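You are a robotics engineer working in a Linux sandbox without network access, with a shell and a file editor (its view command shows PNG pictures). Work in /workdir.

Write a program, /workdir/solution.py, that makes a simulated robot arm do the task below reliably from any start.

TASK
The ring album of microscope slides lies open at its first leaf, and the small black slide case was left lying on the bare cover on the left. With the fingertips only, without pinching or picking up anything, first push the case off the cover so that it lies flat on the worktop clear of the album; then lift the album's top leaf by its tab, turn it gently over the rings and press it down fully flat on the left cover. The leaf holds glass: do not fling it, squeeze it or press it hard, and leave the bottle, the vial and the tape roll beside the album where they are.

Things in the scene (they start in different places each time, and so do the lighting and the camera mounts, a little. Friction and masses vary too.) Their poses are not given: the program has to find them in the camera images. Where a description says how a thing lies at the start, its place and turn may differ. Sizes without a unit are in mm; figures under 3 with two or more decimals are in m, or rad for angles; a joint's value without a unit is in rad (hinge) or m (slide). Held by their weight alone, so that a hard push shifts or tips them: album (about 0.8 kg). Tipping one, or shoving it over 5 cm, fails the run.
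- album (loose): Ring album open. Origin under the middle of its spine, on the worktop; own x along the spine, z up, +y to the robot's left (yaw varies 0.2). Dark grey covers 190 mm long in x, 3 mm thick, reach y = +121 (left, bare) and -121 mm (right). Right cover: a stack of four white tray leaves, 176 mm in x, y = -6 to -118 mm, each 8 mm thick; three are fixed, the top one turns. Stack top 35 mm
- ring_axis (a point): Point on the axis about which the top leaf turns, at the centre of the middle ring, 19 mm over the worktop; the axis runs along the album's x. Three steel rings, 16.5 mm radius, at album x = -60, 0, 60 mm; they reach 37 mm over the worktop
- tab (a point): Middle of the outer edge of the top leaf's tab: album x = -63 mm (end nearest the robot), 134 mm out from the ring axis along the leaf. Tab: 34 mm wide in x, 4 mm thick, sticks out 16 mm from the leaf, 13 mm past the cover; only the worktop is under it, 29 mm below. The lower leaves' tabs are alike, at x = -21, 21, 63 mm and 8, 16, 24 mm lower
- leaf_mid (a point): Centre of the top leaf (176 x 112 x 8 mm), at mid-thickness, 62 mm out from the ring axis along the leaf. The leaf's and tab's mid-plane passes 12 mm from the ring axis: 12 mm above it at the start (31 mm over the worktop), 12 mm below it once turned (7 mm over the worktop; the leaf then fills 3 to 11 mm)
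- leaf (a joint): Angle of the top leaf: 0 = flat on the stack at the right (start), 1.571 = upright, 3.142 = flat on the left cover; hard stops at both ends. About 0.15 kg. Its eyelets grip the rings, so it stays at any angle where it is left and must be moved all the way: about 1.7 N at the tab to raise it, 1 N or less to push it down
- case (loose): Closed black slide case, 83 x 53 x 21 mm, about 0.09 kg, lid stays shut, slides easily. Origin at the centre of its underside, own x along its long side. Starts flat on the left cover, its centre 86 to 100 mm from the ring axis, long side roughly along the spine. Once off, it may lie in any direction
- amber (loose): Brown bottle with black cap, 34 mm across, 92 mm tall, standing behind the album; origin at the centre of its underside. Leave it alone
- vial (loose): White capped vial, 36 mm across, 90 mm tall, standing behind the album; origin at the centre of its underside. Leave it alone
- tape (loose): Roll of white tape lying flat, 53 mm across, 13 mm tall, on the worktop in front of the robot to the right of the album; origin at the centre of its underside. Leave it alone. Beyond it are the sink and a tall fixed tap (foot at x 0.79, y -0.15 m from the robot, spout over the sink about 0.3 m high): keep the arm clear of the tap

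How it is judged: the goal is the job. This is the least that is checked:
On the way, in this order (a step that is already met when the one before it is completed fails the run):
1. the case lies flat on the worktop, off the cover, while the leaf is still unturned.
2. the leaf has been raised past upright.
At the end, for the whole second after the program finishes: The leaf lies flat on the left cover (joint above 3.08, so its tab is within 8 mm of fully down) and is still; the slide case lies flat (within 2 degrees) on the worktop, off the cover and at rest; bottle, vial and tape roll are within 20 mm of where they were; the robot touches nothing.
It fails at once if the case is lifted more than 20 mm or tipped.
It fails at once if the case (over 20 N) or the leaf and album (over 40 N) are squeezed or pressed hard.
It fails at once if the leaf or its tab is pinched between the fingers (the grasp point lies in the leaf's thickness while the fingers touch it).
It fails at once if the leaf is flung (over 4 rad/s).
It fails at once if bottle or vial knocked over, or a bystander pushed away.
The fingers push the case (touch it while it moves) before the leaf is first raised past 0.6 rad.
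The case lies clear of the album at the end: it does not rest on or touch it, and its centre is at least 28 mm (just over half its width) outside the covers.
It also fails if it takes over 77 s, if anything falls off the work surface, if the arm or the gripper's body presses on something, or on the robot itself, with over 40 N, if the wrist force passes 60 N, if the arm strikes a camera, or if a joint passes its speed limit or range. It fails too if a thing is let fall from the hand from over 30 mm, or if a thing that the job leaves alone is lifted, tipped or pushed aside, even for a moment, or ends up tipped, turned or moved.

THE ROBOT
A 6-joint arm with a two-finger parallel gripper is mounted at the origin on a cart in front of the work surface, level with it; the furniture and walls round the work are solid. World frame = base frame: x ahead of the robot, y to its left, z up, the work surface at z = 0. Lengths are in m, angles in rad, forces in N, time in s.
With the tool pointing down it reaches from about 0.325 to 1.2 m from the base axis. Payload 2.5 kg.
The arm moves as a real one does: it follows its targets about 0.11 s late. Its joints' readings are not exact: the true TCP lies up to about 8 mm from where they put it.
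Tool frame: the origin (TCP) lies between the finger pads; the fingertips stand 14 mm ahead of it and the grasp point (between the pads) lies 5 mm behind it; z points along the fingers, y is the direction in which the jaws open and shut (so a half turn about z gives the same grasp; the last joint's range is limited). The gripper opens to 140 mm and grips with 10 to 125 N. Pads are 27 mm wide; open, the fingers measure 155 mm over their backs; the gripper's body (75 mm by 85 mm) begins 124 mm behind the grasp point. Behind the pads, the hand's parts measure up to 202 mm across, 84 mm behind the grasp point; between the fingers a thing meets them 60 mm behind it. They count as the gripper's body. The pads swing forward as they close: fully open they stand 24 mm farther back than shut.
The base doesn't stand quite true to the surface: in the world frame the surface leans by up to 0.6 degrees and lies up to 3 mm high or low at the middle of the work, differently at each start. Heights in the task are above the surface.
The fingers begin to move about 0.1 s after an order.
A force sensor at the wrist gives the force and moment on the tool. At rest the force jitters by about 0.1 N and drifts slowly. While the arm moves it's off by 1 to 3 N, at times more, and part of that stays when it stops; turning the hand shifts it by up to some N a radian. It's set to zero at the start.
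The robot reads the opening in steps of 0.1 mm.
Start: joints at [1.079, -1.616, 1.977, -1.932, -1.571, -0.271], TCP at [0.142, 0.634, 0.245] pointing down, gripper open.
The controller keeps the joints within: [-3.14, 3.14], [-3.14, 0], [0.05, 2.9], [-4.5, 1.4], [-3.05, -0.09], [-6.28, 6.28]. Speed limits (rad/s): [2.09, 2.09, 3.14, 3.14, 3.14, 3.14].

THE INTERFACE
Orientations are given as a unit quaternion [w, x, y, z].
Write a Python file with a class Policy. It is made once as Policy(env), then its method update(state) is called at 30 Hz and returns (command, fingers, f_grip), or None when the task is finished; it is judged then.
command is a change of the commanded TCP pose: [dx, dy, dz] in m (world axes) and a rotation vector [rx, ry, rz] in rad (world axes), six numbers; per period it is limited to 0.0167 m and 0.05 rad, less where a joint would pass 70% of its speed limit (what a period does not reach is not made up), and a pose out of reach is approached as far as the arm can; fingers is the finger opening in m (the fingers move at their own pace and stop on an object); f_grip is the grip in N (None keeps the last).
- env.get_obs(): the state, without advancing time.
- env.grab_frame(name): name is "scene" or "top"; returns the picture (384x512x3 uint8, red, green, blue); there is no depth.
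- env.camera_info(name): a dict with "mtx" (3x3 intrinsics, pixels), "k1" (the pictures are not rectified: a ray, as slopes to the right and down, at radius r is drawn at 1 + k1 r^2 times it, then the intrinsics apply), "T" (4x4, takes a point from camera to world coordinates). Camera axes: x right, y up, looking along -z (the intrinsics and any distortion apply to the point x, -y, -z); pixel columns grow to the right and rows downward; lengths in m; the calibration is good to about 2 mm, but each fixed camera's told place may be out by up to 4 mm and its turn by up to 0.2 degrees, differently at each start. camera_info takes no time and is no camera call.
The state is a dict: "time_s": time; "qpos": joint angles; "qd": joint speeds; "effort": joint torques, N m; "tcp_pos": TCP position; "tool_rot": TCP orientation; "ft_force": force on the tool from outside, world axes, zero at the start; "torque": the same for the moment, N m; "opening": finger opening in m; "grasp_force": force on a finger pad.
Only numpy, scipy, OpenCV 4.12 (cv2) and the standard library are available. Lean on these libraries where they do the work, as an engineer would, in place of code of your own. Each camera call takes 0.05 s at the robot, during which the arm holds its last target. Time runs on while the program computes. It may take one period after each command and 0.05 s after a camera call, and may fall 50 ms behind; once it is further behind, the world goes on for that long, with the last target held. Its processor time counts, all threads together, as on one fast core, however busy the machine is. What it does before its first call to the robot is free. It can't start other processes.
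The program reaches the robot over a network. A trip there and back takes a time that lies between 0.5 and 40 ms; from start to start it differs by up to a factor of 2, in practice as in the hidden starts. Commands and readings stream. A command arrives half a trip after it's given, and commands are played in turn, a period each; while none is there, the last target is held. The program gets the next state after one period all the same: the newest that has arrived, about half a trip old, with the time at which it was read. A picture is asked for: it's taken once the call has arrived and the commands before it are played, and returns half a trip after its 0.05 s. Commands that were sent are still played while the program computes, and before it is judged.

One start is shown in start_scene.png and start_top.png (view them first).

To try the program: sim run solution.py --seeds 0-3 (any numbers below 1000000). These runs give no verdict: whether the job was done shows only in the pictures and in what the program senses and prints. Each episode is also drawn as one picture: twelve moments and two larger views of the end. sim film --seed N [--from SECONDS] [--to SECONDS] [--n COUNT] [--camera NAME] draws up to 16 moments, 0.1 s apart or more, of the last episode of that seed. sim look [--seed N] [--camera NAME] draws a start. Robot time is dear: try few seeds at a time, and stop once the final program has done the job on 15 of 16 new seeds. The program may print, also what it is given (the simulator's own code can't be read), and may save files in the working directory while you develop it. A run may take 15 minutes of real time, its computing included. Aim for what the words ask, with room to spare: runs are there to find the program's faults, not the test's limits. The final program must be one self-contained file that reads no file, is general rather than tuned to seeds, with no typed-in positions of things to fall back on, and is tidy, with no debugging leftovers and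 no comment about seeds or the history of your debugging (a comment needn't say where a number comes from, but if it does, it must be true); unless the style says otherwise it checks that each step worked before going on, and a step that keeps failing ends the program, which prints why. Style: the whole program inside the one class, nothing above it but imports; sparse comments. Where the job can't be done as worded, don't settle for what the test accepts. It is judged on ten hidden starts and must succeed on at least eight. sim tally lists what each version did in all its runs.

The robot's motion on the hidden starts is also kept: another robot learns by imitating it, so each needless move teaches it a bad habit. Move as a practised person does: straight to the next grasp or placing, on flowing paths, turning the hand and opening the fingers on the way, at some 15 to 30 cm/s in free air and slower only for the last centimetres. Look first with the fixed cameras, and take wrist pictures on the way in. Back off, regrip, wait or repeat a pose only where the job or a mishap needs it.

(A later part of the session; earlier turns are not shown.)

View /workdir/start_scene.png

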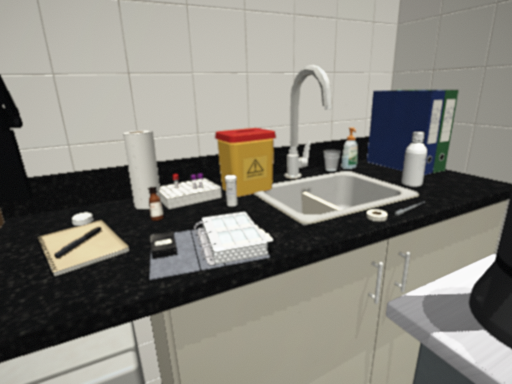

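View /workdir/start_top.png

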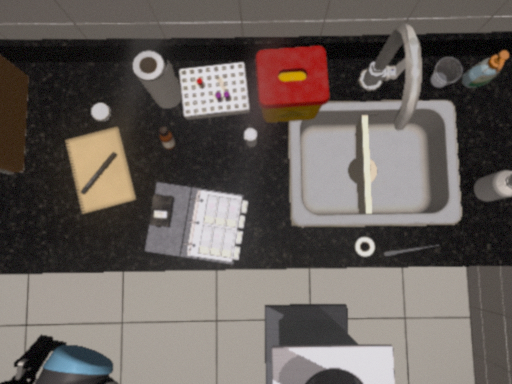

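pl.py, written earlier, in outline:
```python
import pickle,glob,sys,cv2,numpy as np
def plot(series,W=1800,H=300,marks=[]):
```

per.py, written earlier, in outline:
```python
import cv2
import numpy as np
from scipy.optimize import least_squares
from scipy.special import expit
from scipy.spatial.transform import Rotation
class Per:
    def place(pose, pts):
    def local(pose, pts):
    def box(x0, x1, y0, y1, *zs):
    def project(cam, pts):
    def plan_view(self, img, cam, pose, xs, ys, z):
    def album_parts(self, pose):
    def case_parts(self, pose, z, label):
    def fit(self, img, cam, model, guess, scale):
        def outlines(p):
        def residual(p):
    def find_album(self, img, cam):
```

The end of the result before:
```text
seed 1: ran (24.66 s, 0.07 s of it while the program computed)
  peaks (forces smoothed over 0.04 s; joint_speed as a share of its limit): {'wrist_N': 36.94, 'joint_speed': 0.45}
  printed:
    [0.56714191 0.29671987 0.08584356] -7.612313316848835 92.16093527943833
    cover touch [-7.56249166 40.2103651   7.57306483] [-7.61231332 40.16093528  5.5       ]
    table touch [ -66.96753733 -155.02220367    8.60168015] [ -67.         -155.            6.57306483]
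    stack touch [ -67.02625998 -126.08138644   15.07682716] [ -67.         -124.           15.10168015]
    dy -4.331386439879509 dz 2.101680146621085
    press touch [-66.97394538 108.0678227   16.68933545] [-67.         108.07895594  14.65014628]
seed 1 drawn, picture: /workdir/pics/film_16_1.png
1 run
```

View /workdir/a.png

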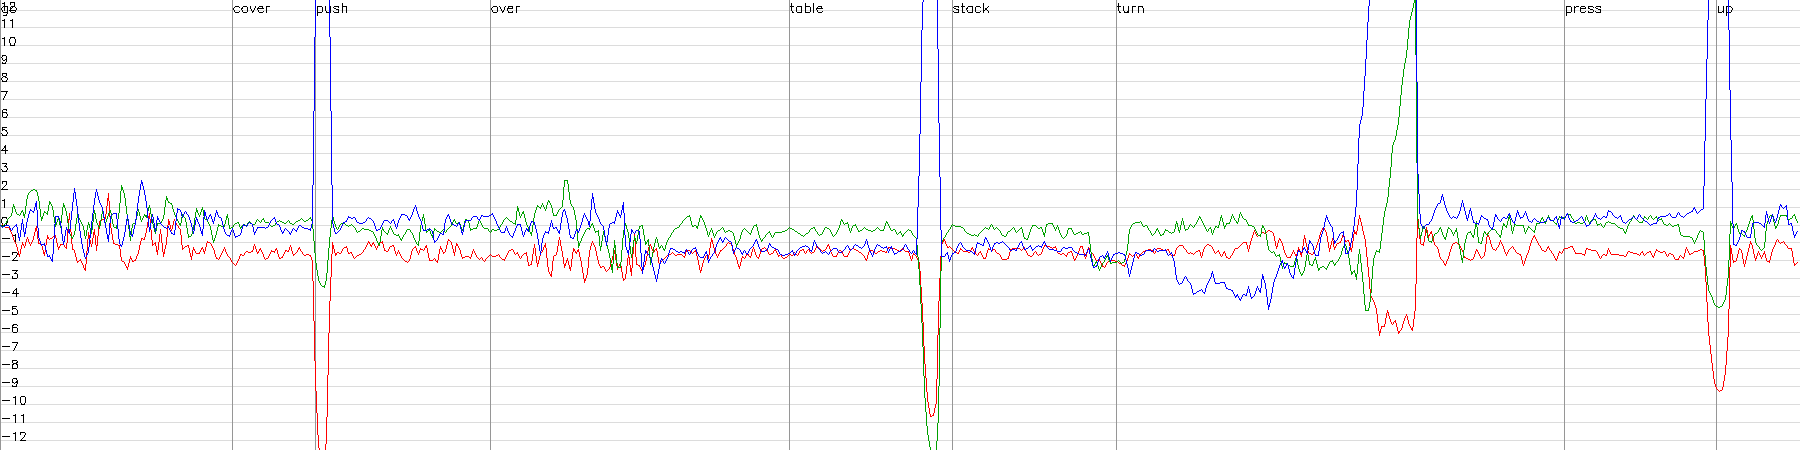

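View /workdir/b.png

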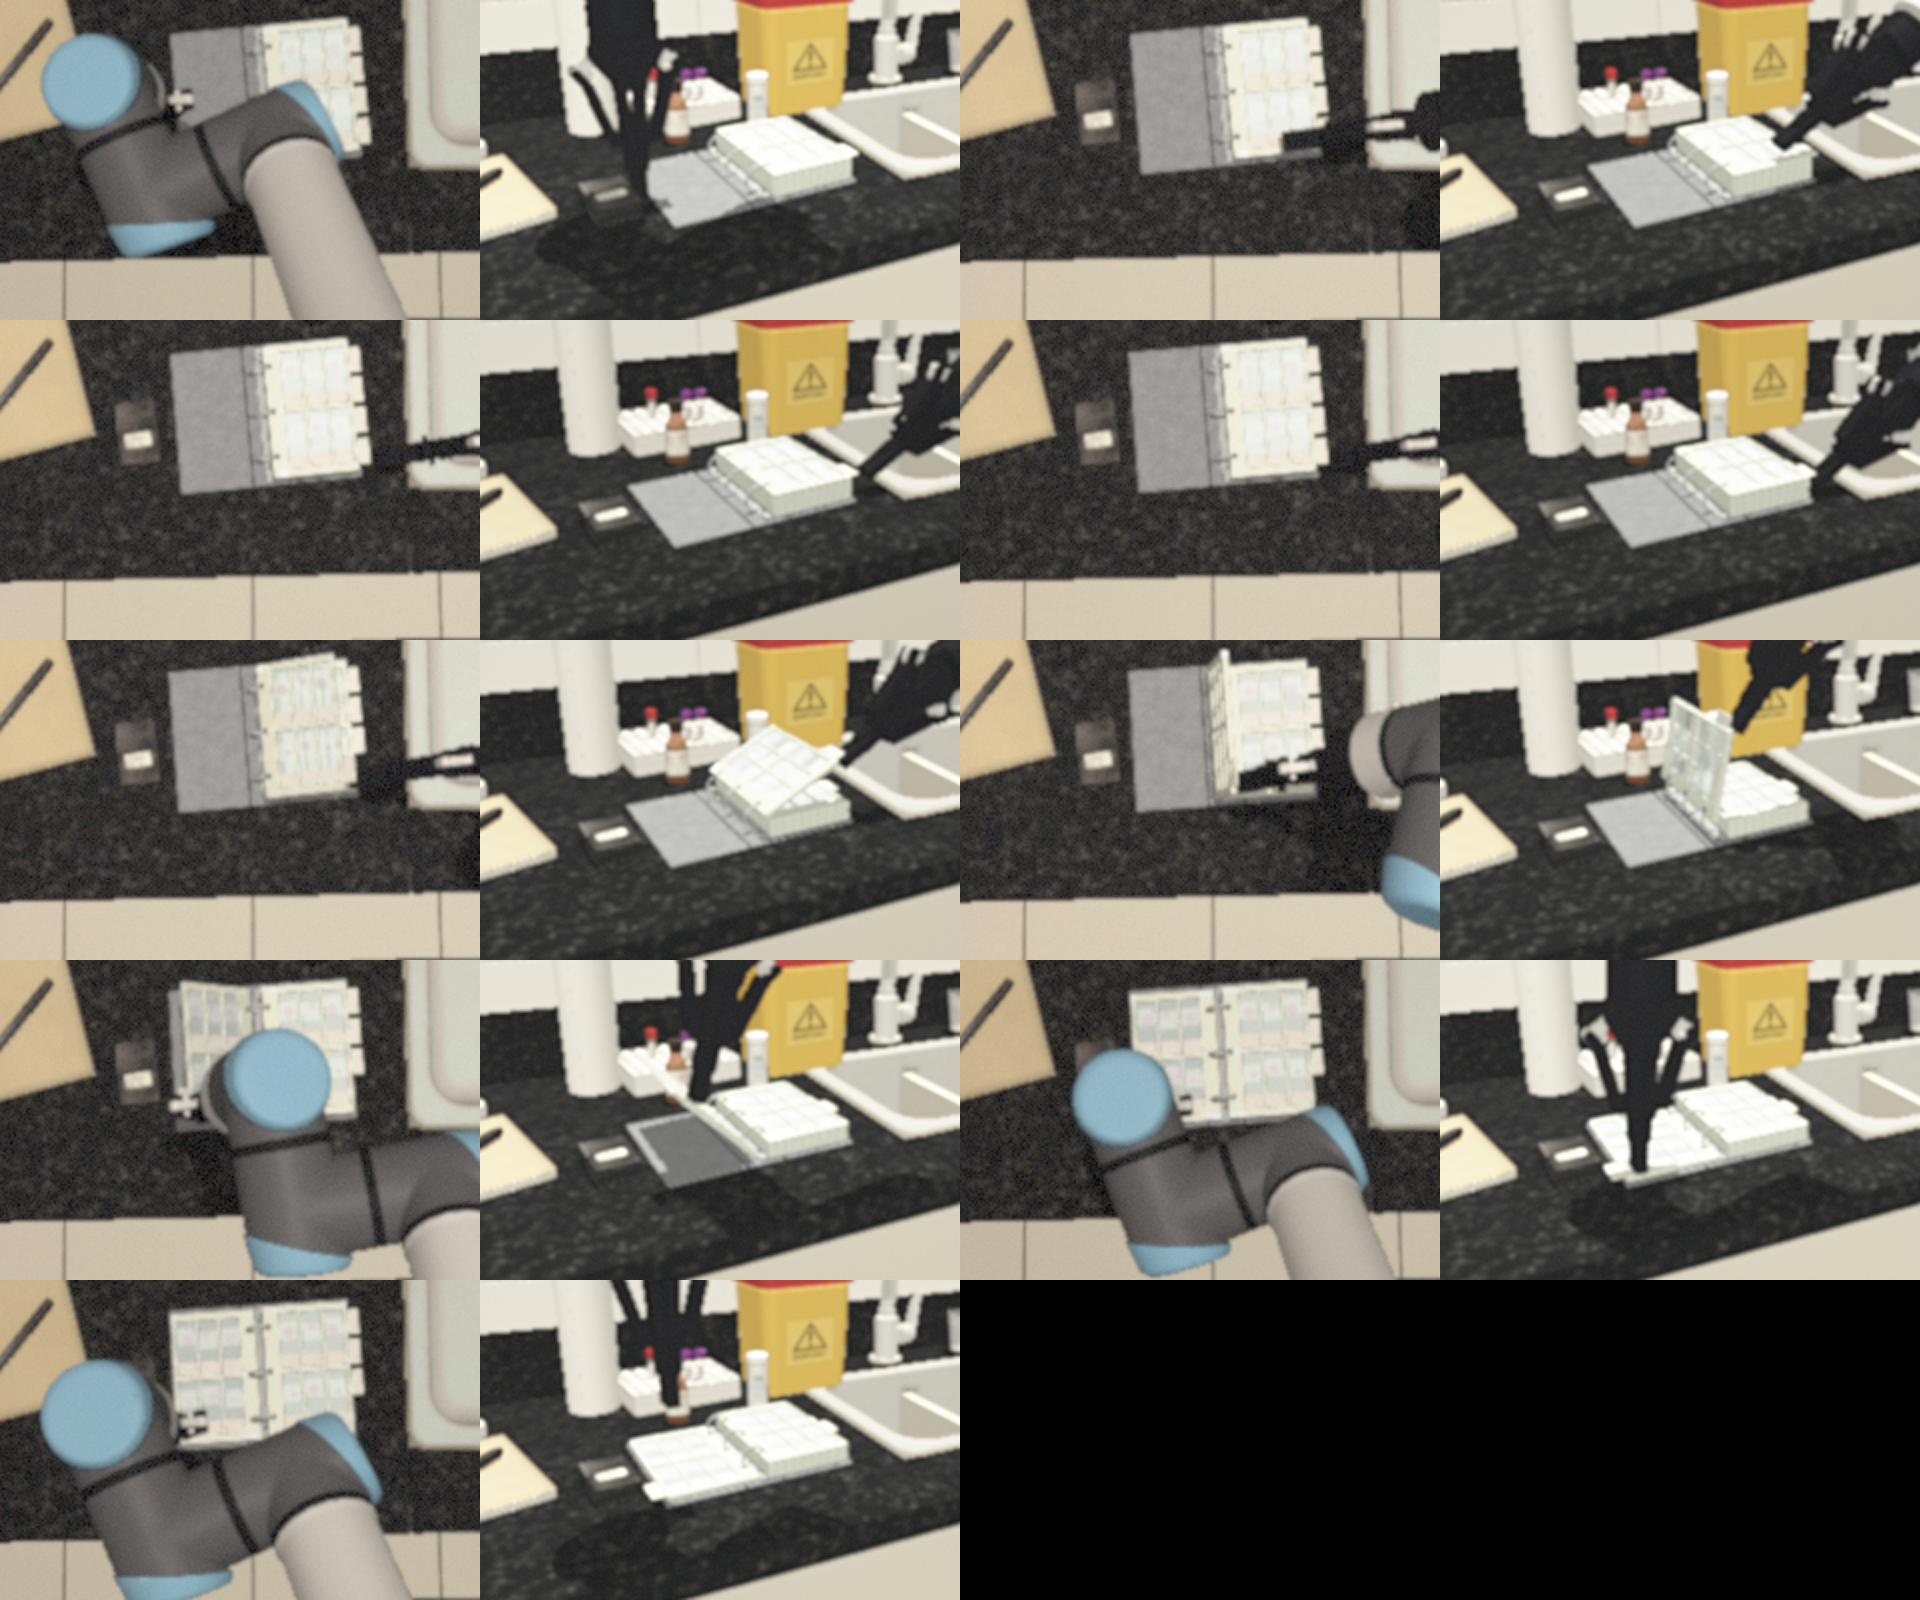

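```bash
cd /workdir; cat > g.py <<'E'
from pl import *
from per import *
P=Per();D=load(sorted(glob.glob('d/e*.pkl'))[-1]);top,sc=D['cam'][0]
O=[]
for k,cam,j in((0,sc,2),(7,sc,2),(1,sc,2),(1,top,1)):
    pic=D['pic'][k];o=pic[4];R=Rotation.from_quat(np.roll(o['tool_rot'],-1))
    a,b=np.meshgrid(np.arange(-100,100,.45),np.arange(-260,50,.45))
    pts=np.stack([a*0,a,b] if cam is sc else [a,a*0-7.5,b],-1)/1000
    uv=P.project(cam,R.apply(pts.reshape(-1,3)).reshape(pts.shape)+o['tcp_pos']).astype('f4')
    im=cv2.remap(pic[j],uv,None,cv2.INTER_CUBIC);im=(255*(im/255)**.55).astype('u1')
    for v in range(-260,50,20):
        y=int((v+260)/.45);im[y,::4]=(255,0,0);cv2.putText(im,str(v),(0,y),0,.4,(255,0,0))
    for v in range(-100,100,20): im[::4,int((v+100)/.45)]=(255,0,0)
    O.append(im)
cv2.imwrite('a.png',np.hstack(O)[...,::-1])
np.set_printoptions(precision=2,suppress=True)
L=D['log']
for i in range(len(L)):
    if L[i][3]['ft_force'][2]>4 or L[min(i+2,len(L)-1)][3]['ft_force'][2]>4:
        if L[i][0]!='turn':print(L[i][0],L[i][1][2]*1e3,L[i][2]*1e3,L[i][3]['ft_force'])
E
python3 g.py
```

View /workdir/a.png

```text
cover 6.0 [-7.6  40.12  8.52] [-1.72  0.44 -0.28]
cover 5.5 [-7.58 40.12  8.02] [-2.06  0.15  0.19]
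push 5.776854074941379 [-7.56 40.21  7.57] [-8.71 -1.94 17.14]
push 6.518822995784271 [-7.39 40.22  7.38] [-12.32  -3.05  27.73]
push 7.593016806556819 [-7.09 40.31  7.29] [-14.01  -3.39  34.53]
push 8.86654555128716 [-6.79 40.31  7.25] [-14.12  -3.47  35.9 ]
push 10.206519274003432 [-6.68 40.35  7.33] [-11.94  -3.07  28.88]
push 11.48004801873377 [-6.78 40.32  7.51] [-4.86 -0.93 13.41]
table 6.573064825290593 [ -66.99 -155.02    9.09] [-1.78 -0.75 -1.64]
table 6.740873228603808 [ -66.97 -155.02    8.6 ] [-2.15 -2.79  3.63]
table 7.20481410835211 [ -66.92 -155.08    8.18] [-4.8  -5.98 12.31]
table 7.905660969248482 [ -66.83 -155.12    7.84] [-7.4  -9.21 20.49]
table 8.784187316005905 [ -66.79 -155.13    7.61] [ -9.68 -11.6   26.97]
table 9.781166653337364 [ -66.79 -155.06    7.55] [-10.69 -12.89  28.5 ]
table 10.83737248595584 [ -66.81 -154.94    7.72] [-10.64 -13.49  25.16]
table 11.893578318574315 [ -66.8  -154.82    8.04] [ -9.84 -14.42  18.52]
table 12.890557655905772 [ -66.8  -154.52    8.53] [ -4.9  -10.6    7.19]
press 15.150146284671331 [-66.97 108.05  17.68] [-1.36 -0.32  0.79]
press 14.650146284671331 [-66.94 108.02  17.18] [-1.42 -0.44  0.91]
press 14.650146284671331 [-66.97 108.07  16.69] [-2.59 -2.09  5.96]
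press 14.650146284671331 [-66.82 108.08  16.35] [-5.95 -3.57 15.82]
press 14.650146284671331 [-66.55 108.14  16.12] [-7.47 -3.94 21.94]
press 14.650146284671331 [-66.29 108.28  16.01] [-8.82 -4.45 26.01]
up 14.993508770854625 [-66.08 108.32  15.98] [-9.15 -4.57 27.56]
up 15.992381457933298 [-65.83 108.45  15.96] [-9.31 -4.58 27.89]
up 17.599942188700535 [-65.9  108.45  15.97] [-9.17 -4.51 27.54]
up 19.769368805949526 [-65.9  108.43  16.01] [-8.24 -4.13 25.6 ]
up 22.453839152473453 [-66.01 108.36  16.15] [-5.9  -2.72 19.14]
up 25.606531071065515 [-66.14 108.34  16.62] [-1.14  0.19  5.9 ]
```

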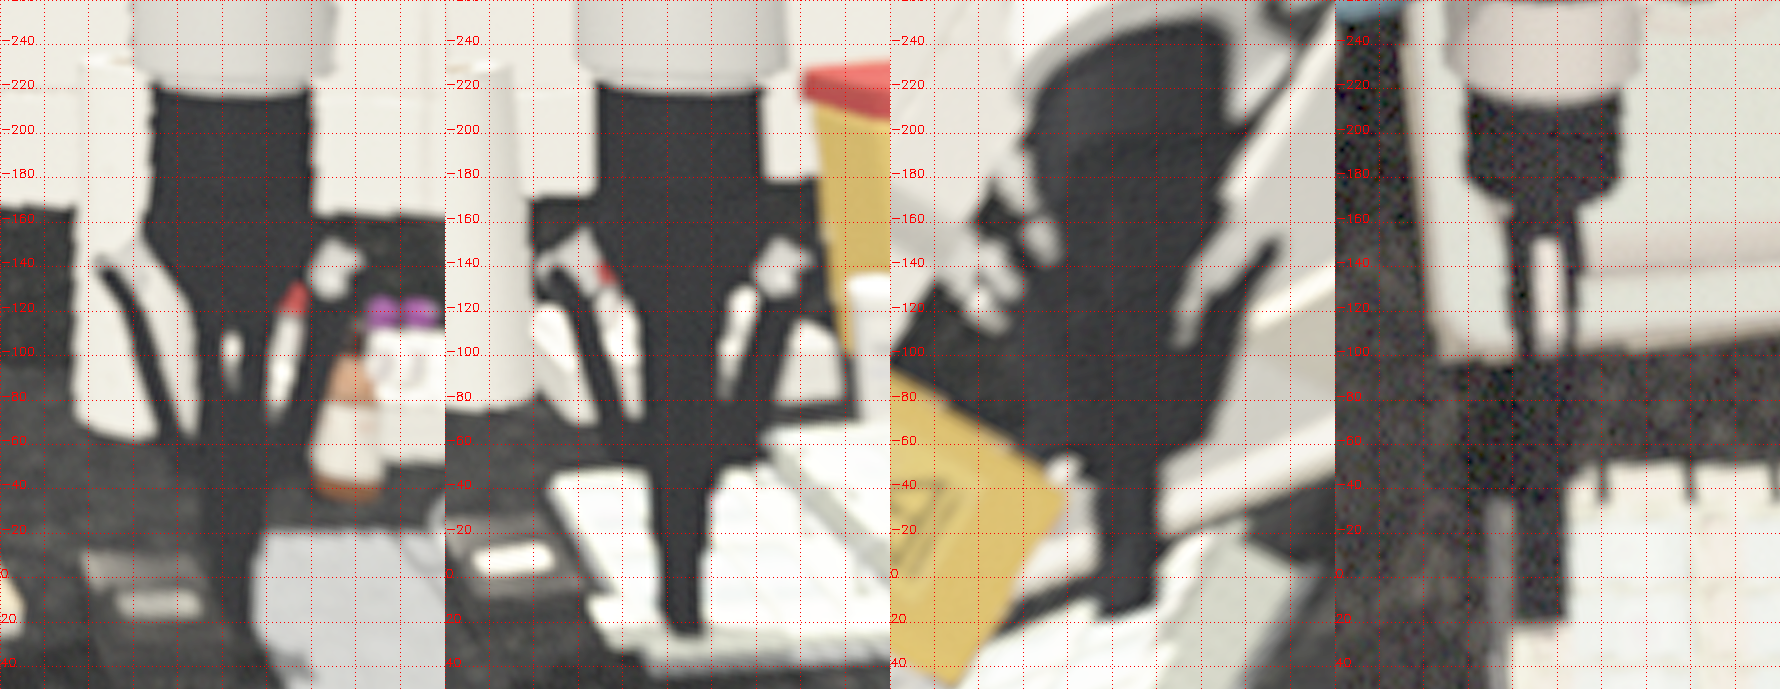

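```bash
cd /workdir; cat > solution.py <<'E'
from collections import deque
from itertools import product

import cv2
import numpy as np
from scipy.ndimage import distance_transform_edt, map_coordinates, uniform_filter1d
from scipy.optimize import least_squares
from scipy.spatial.transform import Rotation
from scipy.special import expit


class Policy:
    """Pushes the slide case off the album, then turns the top leaf with shut fingertips.

    Lengths are in mm. A hand pose is (x, y, z, yaw, tilt) of the fingertips in the album's
    frame; tilt swings the fingers from straight down towards the album's left.
    """

    RATE = 30
    ACCEL = 600.0
    TIP = 19.0  # shut fingertips, ahead of the TCP
    PUSH_Z = 11.0
    AXIS_Z = 19.0
    TAB_X = -66.0
    LIFT_TILT = np.radians(63)
    PRESS_TILT = np.radians(30)
    TRIES = 3

    class Failure(Exception):
        pass

    def __init__(self, env):
        self.env = env
        self.state = env.get_obs()
        self.cams = {}
        for name in ("top", "scene"):
            info = env.camera_info(name)
            T = np.array(info["T"])
            self.cams[name] = (T[:3, :3], T[:3, 3] * 1000, np.array(info["mtx"]), info["k1"])
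        self.target = self.tool(self.state)
        self.offset = np.zeros(3)  # seen minus reported fingertip position, world axes
        self.opening = 0.0
        self.forces = deque(maxlen=15)
        self.steps = self.job()

    def update(self, state):
        self.state = state
        self.forces.append(np.array(state["ft_force"]))
        try:
            pose = next(self.steps)
        except StopIteration:
            return None
        except self.Failure as why:
            print("Stopped:", why)
            return None
        pos, rot = self.target
        goal = Rotation.from_euler("xz", [np.pi + pose[4], pose[3] + self.album[2]])
        move = self.place(self.album, pose[:3]) - self.offset - goal.apply([0, 0, self.TIP]) - pos
        turn = (goal * rot.inv()).as_rotvec()
        move /= max(1, np.linalg.norm(move) / 16)
        turn /= max(1, np.linalg.norm(turn) / 0.049)
        self.target = (pos + move, Rotation.from_rotvec(turn) * rot)
        return np.r_[move / 1000, turn], self.opening / 1000, 20

    # ---- The job ----

    def job(self):
        self.survey()
        for _ in range(self.TRIES):
            yield from self.push_case()
            yield from self.look_over_stack()
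            if self.case_is_clear():
                break
        else:
            raise self.Failure("the case is still not clear of the album")
        for attempt in range(self.TRIES):
            if attempt:
                yield from self.return_over_leaf()
            trouble = yield from self.turn_leaf()
            if not trouble:
                return
            print("Turning the leaf:", trouble)
        raise self.Failure("the leaf could not be turned")

    def push_case(self):
        x, y, _ = self.case_in_album()
        slide_x, goal = self.plan_push()
        z = self.PUSH_Z
        # The fingers push along a line through the case's centre.
        slope = (goal[0] - slide_x) / (goal[1] - y)
        start = np.array([slide_x - 49 * slope, y - 49])
        end = goal - 34 * np.array([slope, 1])
        if slide_x != x:
            # Hemmed in: first slide the case along the cover, fingers a little apart on its far end.
            self.opening = 22.0
            if not (yield from self.follow(self.descend(x + 70, y) + [self.via(slide_x + 55, y, z, 70)], 7)):
                return
            self.opening = 0.0
            way = [self.via(slide_x + 66, y, z, 80, 8), self.via(slide_x + 66, y - 49, z, 120, 20),
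                   self.via(*start, z, 120, 6)]
        else:
            way = self.descend(*start)
        way += [self.via(*(end - 10 * np.array([slope, 1])), z, 70), self.via(*end, z, 35)]
        yield from self.follow(way, 7)

    def descend(self, x, y):
        return [self.via(x, y, 115, 280, 80), self.via(x, y, self.PUSH_Z + 10, 160), self.via(x, y, self.PUSH_Z, 45, 4)]

    def plan_push(self):
        """Returns the album x from which to push the case leftwards, and where its centre should end."""
        x, y, yaw = self.case_in_album()
        rim = np.linspace(self.box(-41.5, 41.5, -26.5, 26.5), np.roll(self.box(-41.5, 41.5, -26.5, 26.5), 1, 0), 9)
        rim = rim.reshape(-1, 2)
        best = (np.inf,)
        for slide_x, slope, gap in product([x, *np.arange(-85, x - 15, 10)], np.linspace(-0.5, 0.5, 9), (12, 15, 18)):
            goal_y = 121 + 26.5 + gap
            if slide_x + slope * (goal_y - y) < 8:
                goal_y += 11  # room for the tab to come down
            goal_y = max(goal_y, y + 8)
            goal = np.array([slide_x + slope * (goal_y - y), goal_y])
            sweep = np.linspace([slide_x, y], goal, 8)[:, None] + rim
            room = min(self.room(sweep), self.room(self.place([x, y, yaw], rim) + [slide_x - x, 0]) + 6)
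            cost = -5 * min(gap + 3, room - 2) + 30 * slope ** 2 + 5 * abs(slope) + 25 * (slide_x != x) + 0.05 * (x - slide_x)
            if room > 8 and cost < best[0]:
                best = (cost, slide_x, goal)
        if best[0] == np.inf:
            raise self.Failure("no free place for the case on the worktop")
        return best[1:]

    def case_is_clear(self):
        case = self.case_in_album()
        outline = self.place(case, self.box(-44.5, 44.5, -29.5, 29.5)).astype(np.float32)
        taken = (self.box(-95, 95, -121, 121), self.box(-82, -44, 0, 135))
        return not any(cv2.intersectConvexConvex(outline, zone.astype(np.float32))[0] > 0 for zone in taken)

    def look_over_stack(self):
        x, y, z, _, _ = self.hand(self.target)
        way = [self.via(x, y - 12, z + 12, 120, 10), self.via(x, y - 35, 85, 250, 45, 0.12),
               self.via(-48, -45, 57, 280, 0, self.LIFT_TILT)]
        if not (yield from self.follow(way, 12)):
            raise self.Failure("the hand struck something on its way to the tab")
        self.register()

    def turn_leaf(self):
        """Returns None once the leaf lies flat on the left, or else what went wrong."""
        def edge(y, z, speed, blend, tilt=self.LIFT_TILT):
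            # A via point for the fingertips' upper edge, which carries the tab.
            return self.via(self.TAB_X, y - 7.5 * np.cos(tilt), z - 7.5 * np.sin(tilt), speed, blend, tilt)

        way = [edge(-145, 62, 200, 22), edge(-145, 23, 110, 8), edge(-121, 21, 45, 2)]
        # The arc widens as it goes, so the fingertips never slide inwards against the step at the tab's root.
        for angle in np.linspace(0.12, np.pi - 0.12, 24):
            radius = np.interp(angle, [0.1, 0.6, np.pi], [121, 126, 129])
            tilt = np.interp(angle, [0.5, 2.8], [self.LIFT_TILT, self.PRESS_TILT])
            speed = np.interp(angle, [0.12, 0.6, 2.6, np.pi], [50, 150, 150, 60])
            way.append(edge(-radius * np.cos(angle), self.AXIS_Z + radius * np.sin(angle), speed, 10, tilt))
        way += [edge(129, 23.5, 40, 0, self.PRESS_TILT), edge(129, 10, 6, 0, self.PRESS_TILT)]

        trouble, unloaded, raised = "the leaf's stop was not felt", None, False
        for pose in self.trajectory(way):
            yield pose
            _, y, z, _, _ = self.hand(self.tool(self.state))
            jolt = self.jolt()
            if y > 100 and z < 24 and jolt[2] > 3:
                trouble = None
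                break
            if np.linalg.norm(jolt) > 9:
                trouble = "the fingers met resistance"
                break
            if unloaded is None and -134 < y < -120 and z < 22:
                unloaded = np.median(self.forces, 0)[2]
            if unloaded is not None and y < -100 and np.median(self.forces, 0)[2] < unloaded - 1:
                raised = True
            if not raised and y > -10:
                raised = self.turned_white("scene", self.box(-80, 80, 12, 12, 50, 115))
                if not raised:
                    trouble = "the leaf did not come up"
                    break

        x, y, z, _, tilt = self.hand(self.tool(self.state))
        back = np.array([-np.sin(tilt), np.cos(tilt)])
        yield np.array([x, *([y, z] + 2 * back), 0, tilt])
        yield from self.follow([self.via(x, *([y, z] + 100 * back), 200, 0, tilt)], np.inf)
        if not trouble and not self.turned_white("top", self.box(-75, -51, 124, 130, 9)):
            trouble = "the tab is not lying on the left"
        return trouble

    def return_over_leaf(self):
        """Goes round outside the leaf's sweep, whatever its angle, and finds the album again."""
        _, y, z, _, tilt = self.hand(self.target)
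        angles = np.linspace(np.arctan2(z - self.AXIS_Z, -y), 0.4, 8)
        way = [self.via(self.TAB_X, -175 * np.cos(a), self.AXIS_Z + 175 * np.sin(a), 220, 40, t)
               for a, t in zip(angles, np.linspace(tilt, self.LIFT_TILT, 8))]
        if not (yield from self.follow(way, 12)):
            raise self.Failure("the hand struck something on its way back to the tab")
        album, match = self.fit("top", self.picture("top"), self.album_parts, self.album, [2, 2, 0.02])
        if match > 0.85:
            self.album = album

    # ---- Motion ----

    @staticmethod
    def tool(state):
        return np.array(state["tcp_pos"]) * 1000, Rotation.from_quat(np.roll(state["tool_rot"], -1))

    def hand(self, tool):
        pos, rot = tool
        tip = self.local(self.album, pos + rot.apply([0, 0, self.TIP]) + self.offset)
        tilt, _, yaw = (rot * Rotation.from_euler("x", np.pi)).as_euler("xyz")
        return np.r_[tip, yaw - self.album[2], tilt]

    @staticmethod
    def via(x, y, z, speed, blend=0.0, tilt=0.0):
        return np.array([x, y, z, 0.0, tilt]), speed, blend

    def trajectory(self, way):
        """Poses, one per period, along via points with rounded corners and limited acceleration."""
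        weight = np.array([1, 1, 1, 170, 200])
        corners = [self.hand(self.target) * weight] + [pose * weight for pose, _, _ in way]
        points, caps = [corners[0][None]], [[0.0]]
        u = np.linspace(0, 1, 41)[1:, None]
        for i, (_, speed, blend) in enumerate(way, 1):
            corner = corners[i]
            before = points[-1][-1] - corner
            after = corners[min(i + 1, len(way))] - corner
            enter = corner + before * min(0.95, blend / (np.linalg.norm(before) + 1e-9))
            leave = corner + after * min(0.5 if i + 1 < len(way) and way[i][2] else 0.95, blend / (np.linalg.norm(after) + 1e-9))
            points += [points[-1][-1] * (1 - u) + enter * u, (1 - u) ** 2 * enter + 2 * u * (1 - u) * corner + u ** 2 * leave]
            caps += [np.full(len(u), speed), np.linspace(speed, way[min(i, len(way) - 1)][1], len(u))]
        points, caps = np.vstack(points), np.concatenate(caps)
        moved = np.r_[True, np.linalg.norm(np.diff(points, axis=0), axis=1) > 1e-6]
        points, caps = points[moved], caps[moved]
        s = np.r_[0, np.cumsum(np.linalg.norm(np.diff(points, axis=0), axis=1))]
        bend = np.linalg.norm(np.gradient(np.gradient(points, s, axis=0), s, axis=0), axis=1)
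        v2 = np.minimum(caps ** 2, np.maximum(self.ACCEL / (bend + 1e-9), 30 ** 2))
        v2[-1] = 0
        ramp = 2 * self.ACCEL * s
        v2 = np.minimum(np.minimum.accumulate(v2 - ramp) + ramp, np.minimum.accumulate((v2 + ramp)[::-1])[::-1] - ramp)
        v = np.sqrt(v2.clip(1))
        t = np.r_[0, np.cumsum(2 * np.diff(s) / (v[1:] + v[:-1]))]
        along = uniform_filter1d(np.interp(np.arange(-1, t[-1] * self.RATE + 3) / self.RATE, t, s), 5, mode="nearest")
        return np.column_stack([np.interp(along, s, column) for column in points.T]) / weight

    def jolt(self):
        """The latest force less its recent level, which cancels the sensor's slow errors."""
        return self.forces[-1] - np.median(list(self.forces)[:10], 0)

    def follow(self, way, limit):
        """Follows the via points; on a force over the limit, gives way and returns False."""
        for pose in self.trajectory(way):
            yield pose
            jolt = self.jolt()
            if np.linalg.norm(jolt) > limit:
                away = self.local([0, 0, self.album[2]], jolt) * 3 / np.linalg.norm(jolt)
                yield self.hand(self.tool(self.state)) + np.r_[away, 0, 0]
                return False
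        return True

    # ---- Vision ----

    def picture(self, cam):
        return self.env.grab_frame(cam).mean(2, dtype=np.float32)

    def survey(self):
        self.first = {cam: self.picture(cam) for cam in self.cams}
        img = self.first["top"]
        self.album = self.find_album(img)
        self.case = self.find_case(img, 0.0, 3)
        both, match = self.fit("top", img, lambda p: self.album_parts(p[:3]) + self.case_parts(p[3:], 3),
                               np.r_[self.album, self.case], [2, 2, 0.02, 2, 2, 0.04])
        if match < 0.85:
            raise self.Failure("the album and the case were not recognised")
        self.album, self.case = both[:3], both[3:]

        # The worktop is dark: what is bright, but for the album and the case, is an obstacle or lies past its edge.
        span = np.arange(-320, 320, 2.0)
        view = cv2.GaussianBlur(self.plan_view(img, self.album, span, span, 4), (0, 0), 1)
        dark, light = np.percentile(view, [25, 95])
        grid = np.stack(np.meshgrid(span, span, indexing="ij"), -1)
        free = (view < dark + 0.35 * (light - dark)) | (np.abs(grid) < [104, 130]).all(-1)
        free |= (np.abs(self.local(self.case_in_album(), grid)) < [48, 34]).all(-1)
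        self.room_map = (self.album, span, 2 * distance_transform_edt(free))

    def room(self, points):
        """Least distance from the points, given in the album's frame, to an obstacle."""
        frame, span, distance = self.room_map
        cells = (self.local(frame, self.place(self.album, points.reshape(-1, 2))) - span[0]) / 2
        return map_coordinates(distance, cells.T, order=1).min()

    def register(self):
        """With the black fingers over the white stack, finds the case, the album and the true fingertips."""
        top, scene = self.picture("top"), self.picture("scene")
        pos, rot = self.tool(self.env.get_obs())
        fingers = pos + rot.apply(self.box(-13.5, 13.5, -7.5, 7.5, self.TIP - 130, self.TIP))
        self.case = self.find_case(top, 0.0, 0)
        case = self.case_parts(self.case, 0)
        p, top_match = self.fit(
            "top", top, lambda p: self.album_parts(p[:3]) + case + [fingers + [p[3], p[4], self.offset[2]]],
            np.r_[self.album, self.offset[:2]], [2, 2, 0.02, 2, 2], self.box(-110, 110, -100, 135, 0))
        self.album = p[:3]
        # The side view gives the height; its own misalignment is fitted as a shift across the picture.
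        fixed, across = self.album_parts(self.album) + case, self.cams["scene"][0][:, :2]
        q, scene_match = self.fit(
            "scene", scene, lambda q: [part + across @ q[:2] for part in fixed + [fingers + [p[3], p[4], q[2]]]],
            [0, 0, self.offset[2]], [2, 2, 2], self.box(-110, 20, -100, 130, 0, 35))
        self.offset = np.array([p[3], p[4], q[2]])
        if min(top_match, scene_match) < 0.75 or np.linalg.norm(self.offset) > 22:
            raise self.Failure("the fingertips were not recognised over the album")

    def find_album(self, img):
        xs, ys = np.arange(200, 950, 4.0), np.arange(-300, 800, 4.0)
        template = np.zeros((58, 73), np.float32)
        template[5:53, 38:68] = 0.5
        template[7:51, 5:36] = 1
        found = []
        for yaw in np.linspace(-0.36, 0.36, 13):
            view = self.plan_view(img, [0, 0, yaw], xs, ys, 15)
            _, score, _, (j, i) = cv2.minMaxLoc(cv2.matchTemplate(view, template, cv2.TM_CCOEFF_NORMED))
            found.append((score, *self.place([0, 0, yaw], [xs[i] + 114, ys[j] + 148]), yaw))
        return np.array(max(found)[1:])

    def find_case(self, img, yaw, z):
        """Finds the case by the white label on its lid."""
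        xs, ys = np.arange(-160, 140, 2.0), np.arange(40, 240, 2.0)
        template = np.zeros((21, 27), np.float32)
        template[6:15, 5:22] = 1
        view = self.plan_view(img, self.album, xs, ys, z + 21)
        _, score, _, (j, i) = cv2.minMaxLoc(cv2.matchTemplate(view, template, cv2.TM_CCOEFF_NORMED))
        if score < 0.6:
            raise self.Failure("the case was not found")
        guess = np.r_[self.place(self.album, [xs[i + 10] + 10, ys[j + 13]]), self.album[2] + yaw]
        return self.fit("top", img, lambda p: self.case_parts(p, z)[-1:], guess, [2, 2, 0.05])[0]

    def case_in_album(self):
        return np.r_[self.local(self.album, self.case[:2]), self.case[2] - self.album[2]]

    def turned_white(self, cam, region):
        """Whether a region of the album's frame that was dark at the start now looks bright."""
        first, now = self.first[cam], self.picture(cam)
        inside = self.mask(cam, self.place(self.album, region))
        level = np.percentile(first, [10, 95]) @ [0.6, 0.4]
        was_dark = inside & (first < level)
        return np.count_nonzero(now[was_dark] > level) > 0.5 * np.count_nonzero(was_dark)

    def fit(self, cam, img, model, guess, scale, region=None):
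        """Fits a model of evenly shaded convex parts, listed back to front, to the picture along their outlines."""
        def outlines(p):
            return [self.outline(cam, part) for part in model(p)]

        def residual(p):
            layers = np.ones((1, len(pixels)))
            for hull in outlines(p):
                edge = np.roll(hull, -1, 0) - hull
                normal = edge[:, ::-1] * [-1, 1] / np.linalg.norm(edge, axis=1, keepdims=True)
                alpha = expit((normal @ pixels.T - (normal * hull).sum(1)[:, None]).min(0) / 0.5)
                layers = np.vstack([layers * (1 - alpha), alpha])
            shades = np.linalg.solve(layers @ layers.T + 1e-3 * np.eye(len(layers)), layers @ seen)
            return shades @ layers - seen

        guess = np.array(guess, float)
        inside = True if region is None else self.mask(cam, self.place(self.album, region))
        for width in (9, 5):
            band = np.zeros(img.shape, np.uint8)
            cv2.polylines(band, [np.rint(hull).astype(np.int32) for hull in outlines(guess)], True, 1, width)
            band = (band > 0) & inside
            pixels, seen = np.argwhere(band)[:, ::-1].astype(float), img[band]
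            result = least_squares(lambda d: residual(guess + (d - 1) * scale), np.ones(len(guess)), diff_step=0.02,
                                   loss="soft_l1", f_scale=15, xtol=5e-3, max_nfev=15)
            guess = guess + (result.x - 1) * scale
        return guess, 1 - np.var(result.fun) / np.var(seen)

    # ---- Geometry ----

    def album_parts(self, pose):
        cover, spine = self.box(-95, 95, -121, 121, 3), self.box(-88, 88, -8, 10, 5)
        tabs = [self.box(46 - 42 * i, 80 - 42 * i, -134, -118, 5 + 8 * i, 9 + 8 * i) for i in range(4)]
        stack, leaf = self.box(-88, 88, -118, -6, 3, 35), self.box(-88, 88, -118, -6, 35)
        return [self.place(pose, part) for part in (cover, spine, *tabs[:3], stack, tabs[3], leaf)]

    def case_parts(self, pose, z):
        body, lid = self.box(-41.5, 41.5, -26.5, 26.5, z, z + 21), self.box(-41.5, 41.5, -26.5, 26.5, z + 21)
        label = self.box(-20, 0, -17.7, 17.7, z + 21)
        return [self.place(pose, part) for part in (body, lid, label)]

    @staticmethod
    def box(x0, x1, y0, y1, *heights):
        corners = [(x0, y0), (x1, y0), (x1, y1), (x0, y1)]
        return np.array([(*corner, z) for z in heights for corner in corners] or corners, float)

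    @staticmethod
    def place(frame, points):
        c, s = np.cos(frame[2]), np.sin(frame[2])
        points = np.array(points, float)
        points[..., :2] = points[..., :2] @ [[c, s], [-s, c]] + frame[:2]
        return points

    @staticmethod
    def local(frame, points):
        c, s = np.cos(frame[2]), np.sin(frame[2])
        points = np.array(points, float)
        points[..., :2] = (points[..., :2] - frame[:2]) @ [[c, -s], [s, c]]
        return points

    def project(self, cam, points):
        rot, pos, mtx, k1 = self.cams[cam]
        p = (points - pos) @ rot
        ray = p[..., :2] * [1, -1] / -p[..., 2:]
        ray *= 1 + k1 * (ray ** 2).sum(-1, keepdims=True)
        return (ray * np.diag(mtx)[:2] + mtx[:2, 2]).astype(np.float32)

    def outline(self, cam, points):
        return cv2.convexHull(self.project(cam, points))[:, 0].astype(float)

    def mask(self, cam, points):
        blank = np.zeros(self.first[cam].shape, np.uint8)
        return cv2.fillConvexPoly(blank, np.rint(self.outline(cam, points)).astype(np.int32), 1) > 0

    def plan_view(self, img, frame, xs, ys, z):
        grid = np.stack(np.meshgrid(xs, ys, [z], indexing="ij"), -1)[:, :, 0]
        return cv2.remap(img, self.project("top", self.place(frame, grid)), None, cv2.INTER_LINEAR)
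E
cat > off.py <<'E'
from solution import *
import glob,pickle,time
np.set_printoptions(precision=2,suppress=True,linewidth=160)
class Env:
    def __init__(s,d):s.d=d
    def get_obs(s):return s.d['obs']
    def grab_frame(s,n):return s.d[n][0]
    def camera_info(s,n):return s.d[n][1]
L=[]
for f in sorted(glob.glob('d/s*.pkl')):
    P=Policy(Env(pickle.load(open(f,'rb'))));t=time.process_time();P.survey();t1=time.process_time();sx,g=P.plan_push()
    c=P.case_in_album();print(P.album,c,round(sx),g,round(P.room(P.box(-41.5,41.5,-26.5,26.5)+g)),round(t1-t,2),round(time.process_time()-t1,2))
    sp=P.room_map[1];v=cv2.cvtColor(P.plan_view(P.first['top'],P.album,sp,sp,4).astype('u1'),8);v[P.room_map[2]==0,0]=0
    for p in(c,[sx,c[1],0],[*g,0]):cv2.polylines(v,[((P.place(p,P.box(-41.5,41.5,-26.5,26.5))+320)/2)[:,::-1].round().astype('i4')],True,(0,255,0))
    L.append(v[::-1,::-1])
cv2.imwrite('a.png',cv2.resize(np.vstack([np.hstack(L[i:i+4]) for i in range(0,12,4)]),None,fx=1.4,fy=1.4))
E
OMP_NUM_THREADS=1 python3 off.py
```

View /workdir/a.png

```text
[567.13 296.79   0.09] [-7.59 92.07 -0.02] -8 [ -7.59 176.5 ] 33 0.31 0.04
[497.32 368.05  -0.2 ] [20.19 99.16  0.11] -65 [-65.  176.5] 25 0.23 0.03
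[486.95 308.52  -0.03] [-19.57  91.65  -0.13] -20 [-19.57 176.5 ] 35 0.22 0.01
[529.   337.8   -0.17] [ 8.36 95.49 -0.18] -85 [-85.  176.5] 25 0.34 0.02
[517.27 346.82  -0.12] [-21.6   90.73  -0.18] -75 [-75.  176.5] 31 0.24 0.01
[531.64 261.47  -0.18] [ 8.7  90.81 -0.13] 9 [  8.7 165.5] 70 0.24 0.02
[507.2  259.72  -0.09] [29.19 95.86 -0.06] 29 [ 29.19 165.5 ] 83 0.21 0.02
[526.26 279.32  -0.13] [-8.41 98.49  0.13] -8 [ -8.41 176.5 ] 55 0.22 0.02
[509.8  280.56   0.03] [14.12 99.07  0.18] 14 [ 14.12 165.5 ] 52 0.22 0.02
[533.35 271.94   0.04] [23.11 91.11 -0.05] 23 [ 23.11 165.5 ] 64 0.23 0.02
[498.37 289.32  -0.16] [ 3.95 88.55  0.14] 4 [  3.95 176.5 ] 47 0.2 0.02
[481.23 304.59  -0.19] [-17.23  97.86  -0.14] -17 [-17.23 176.5 ] 25 0.22 0.01
```

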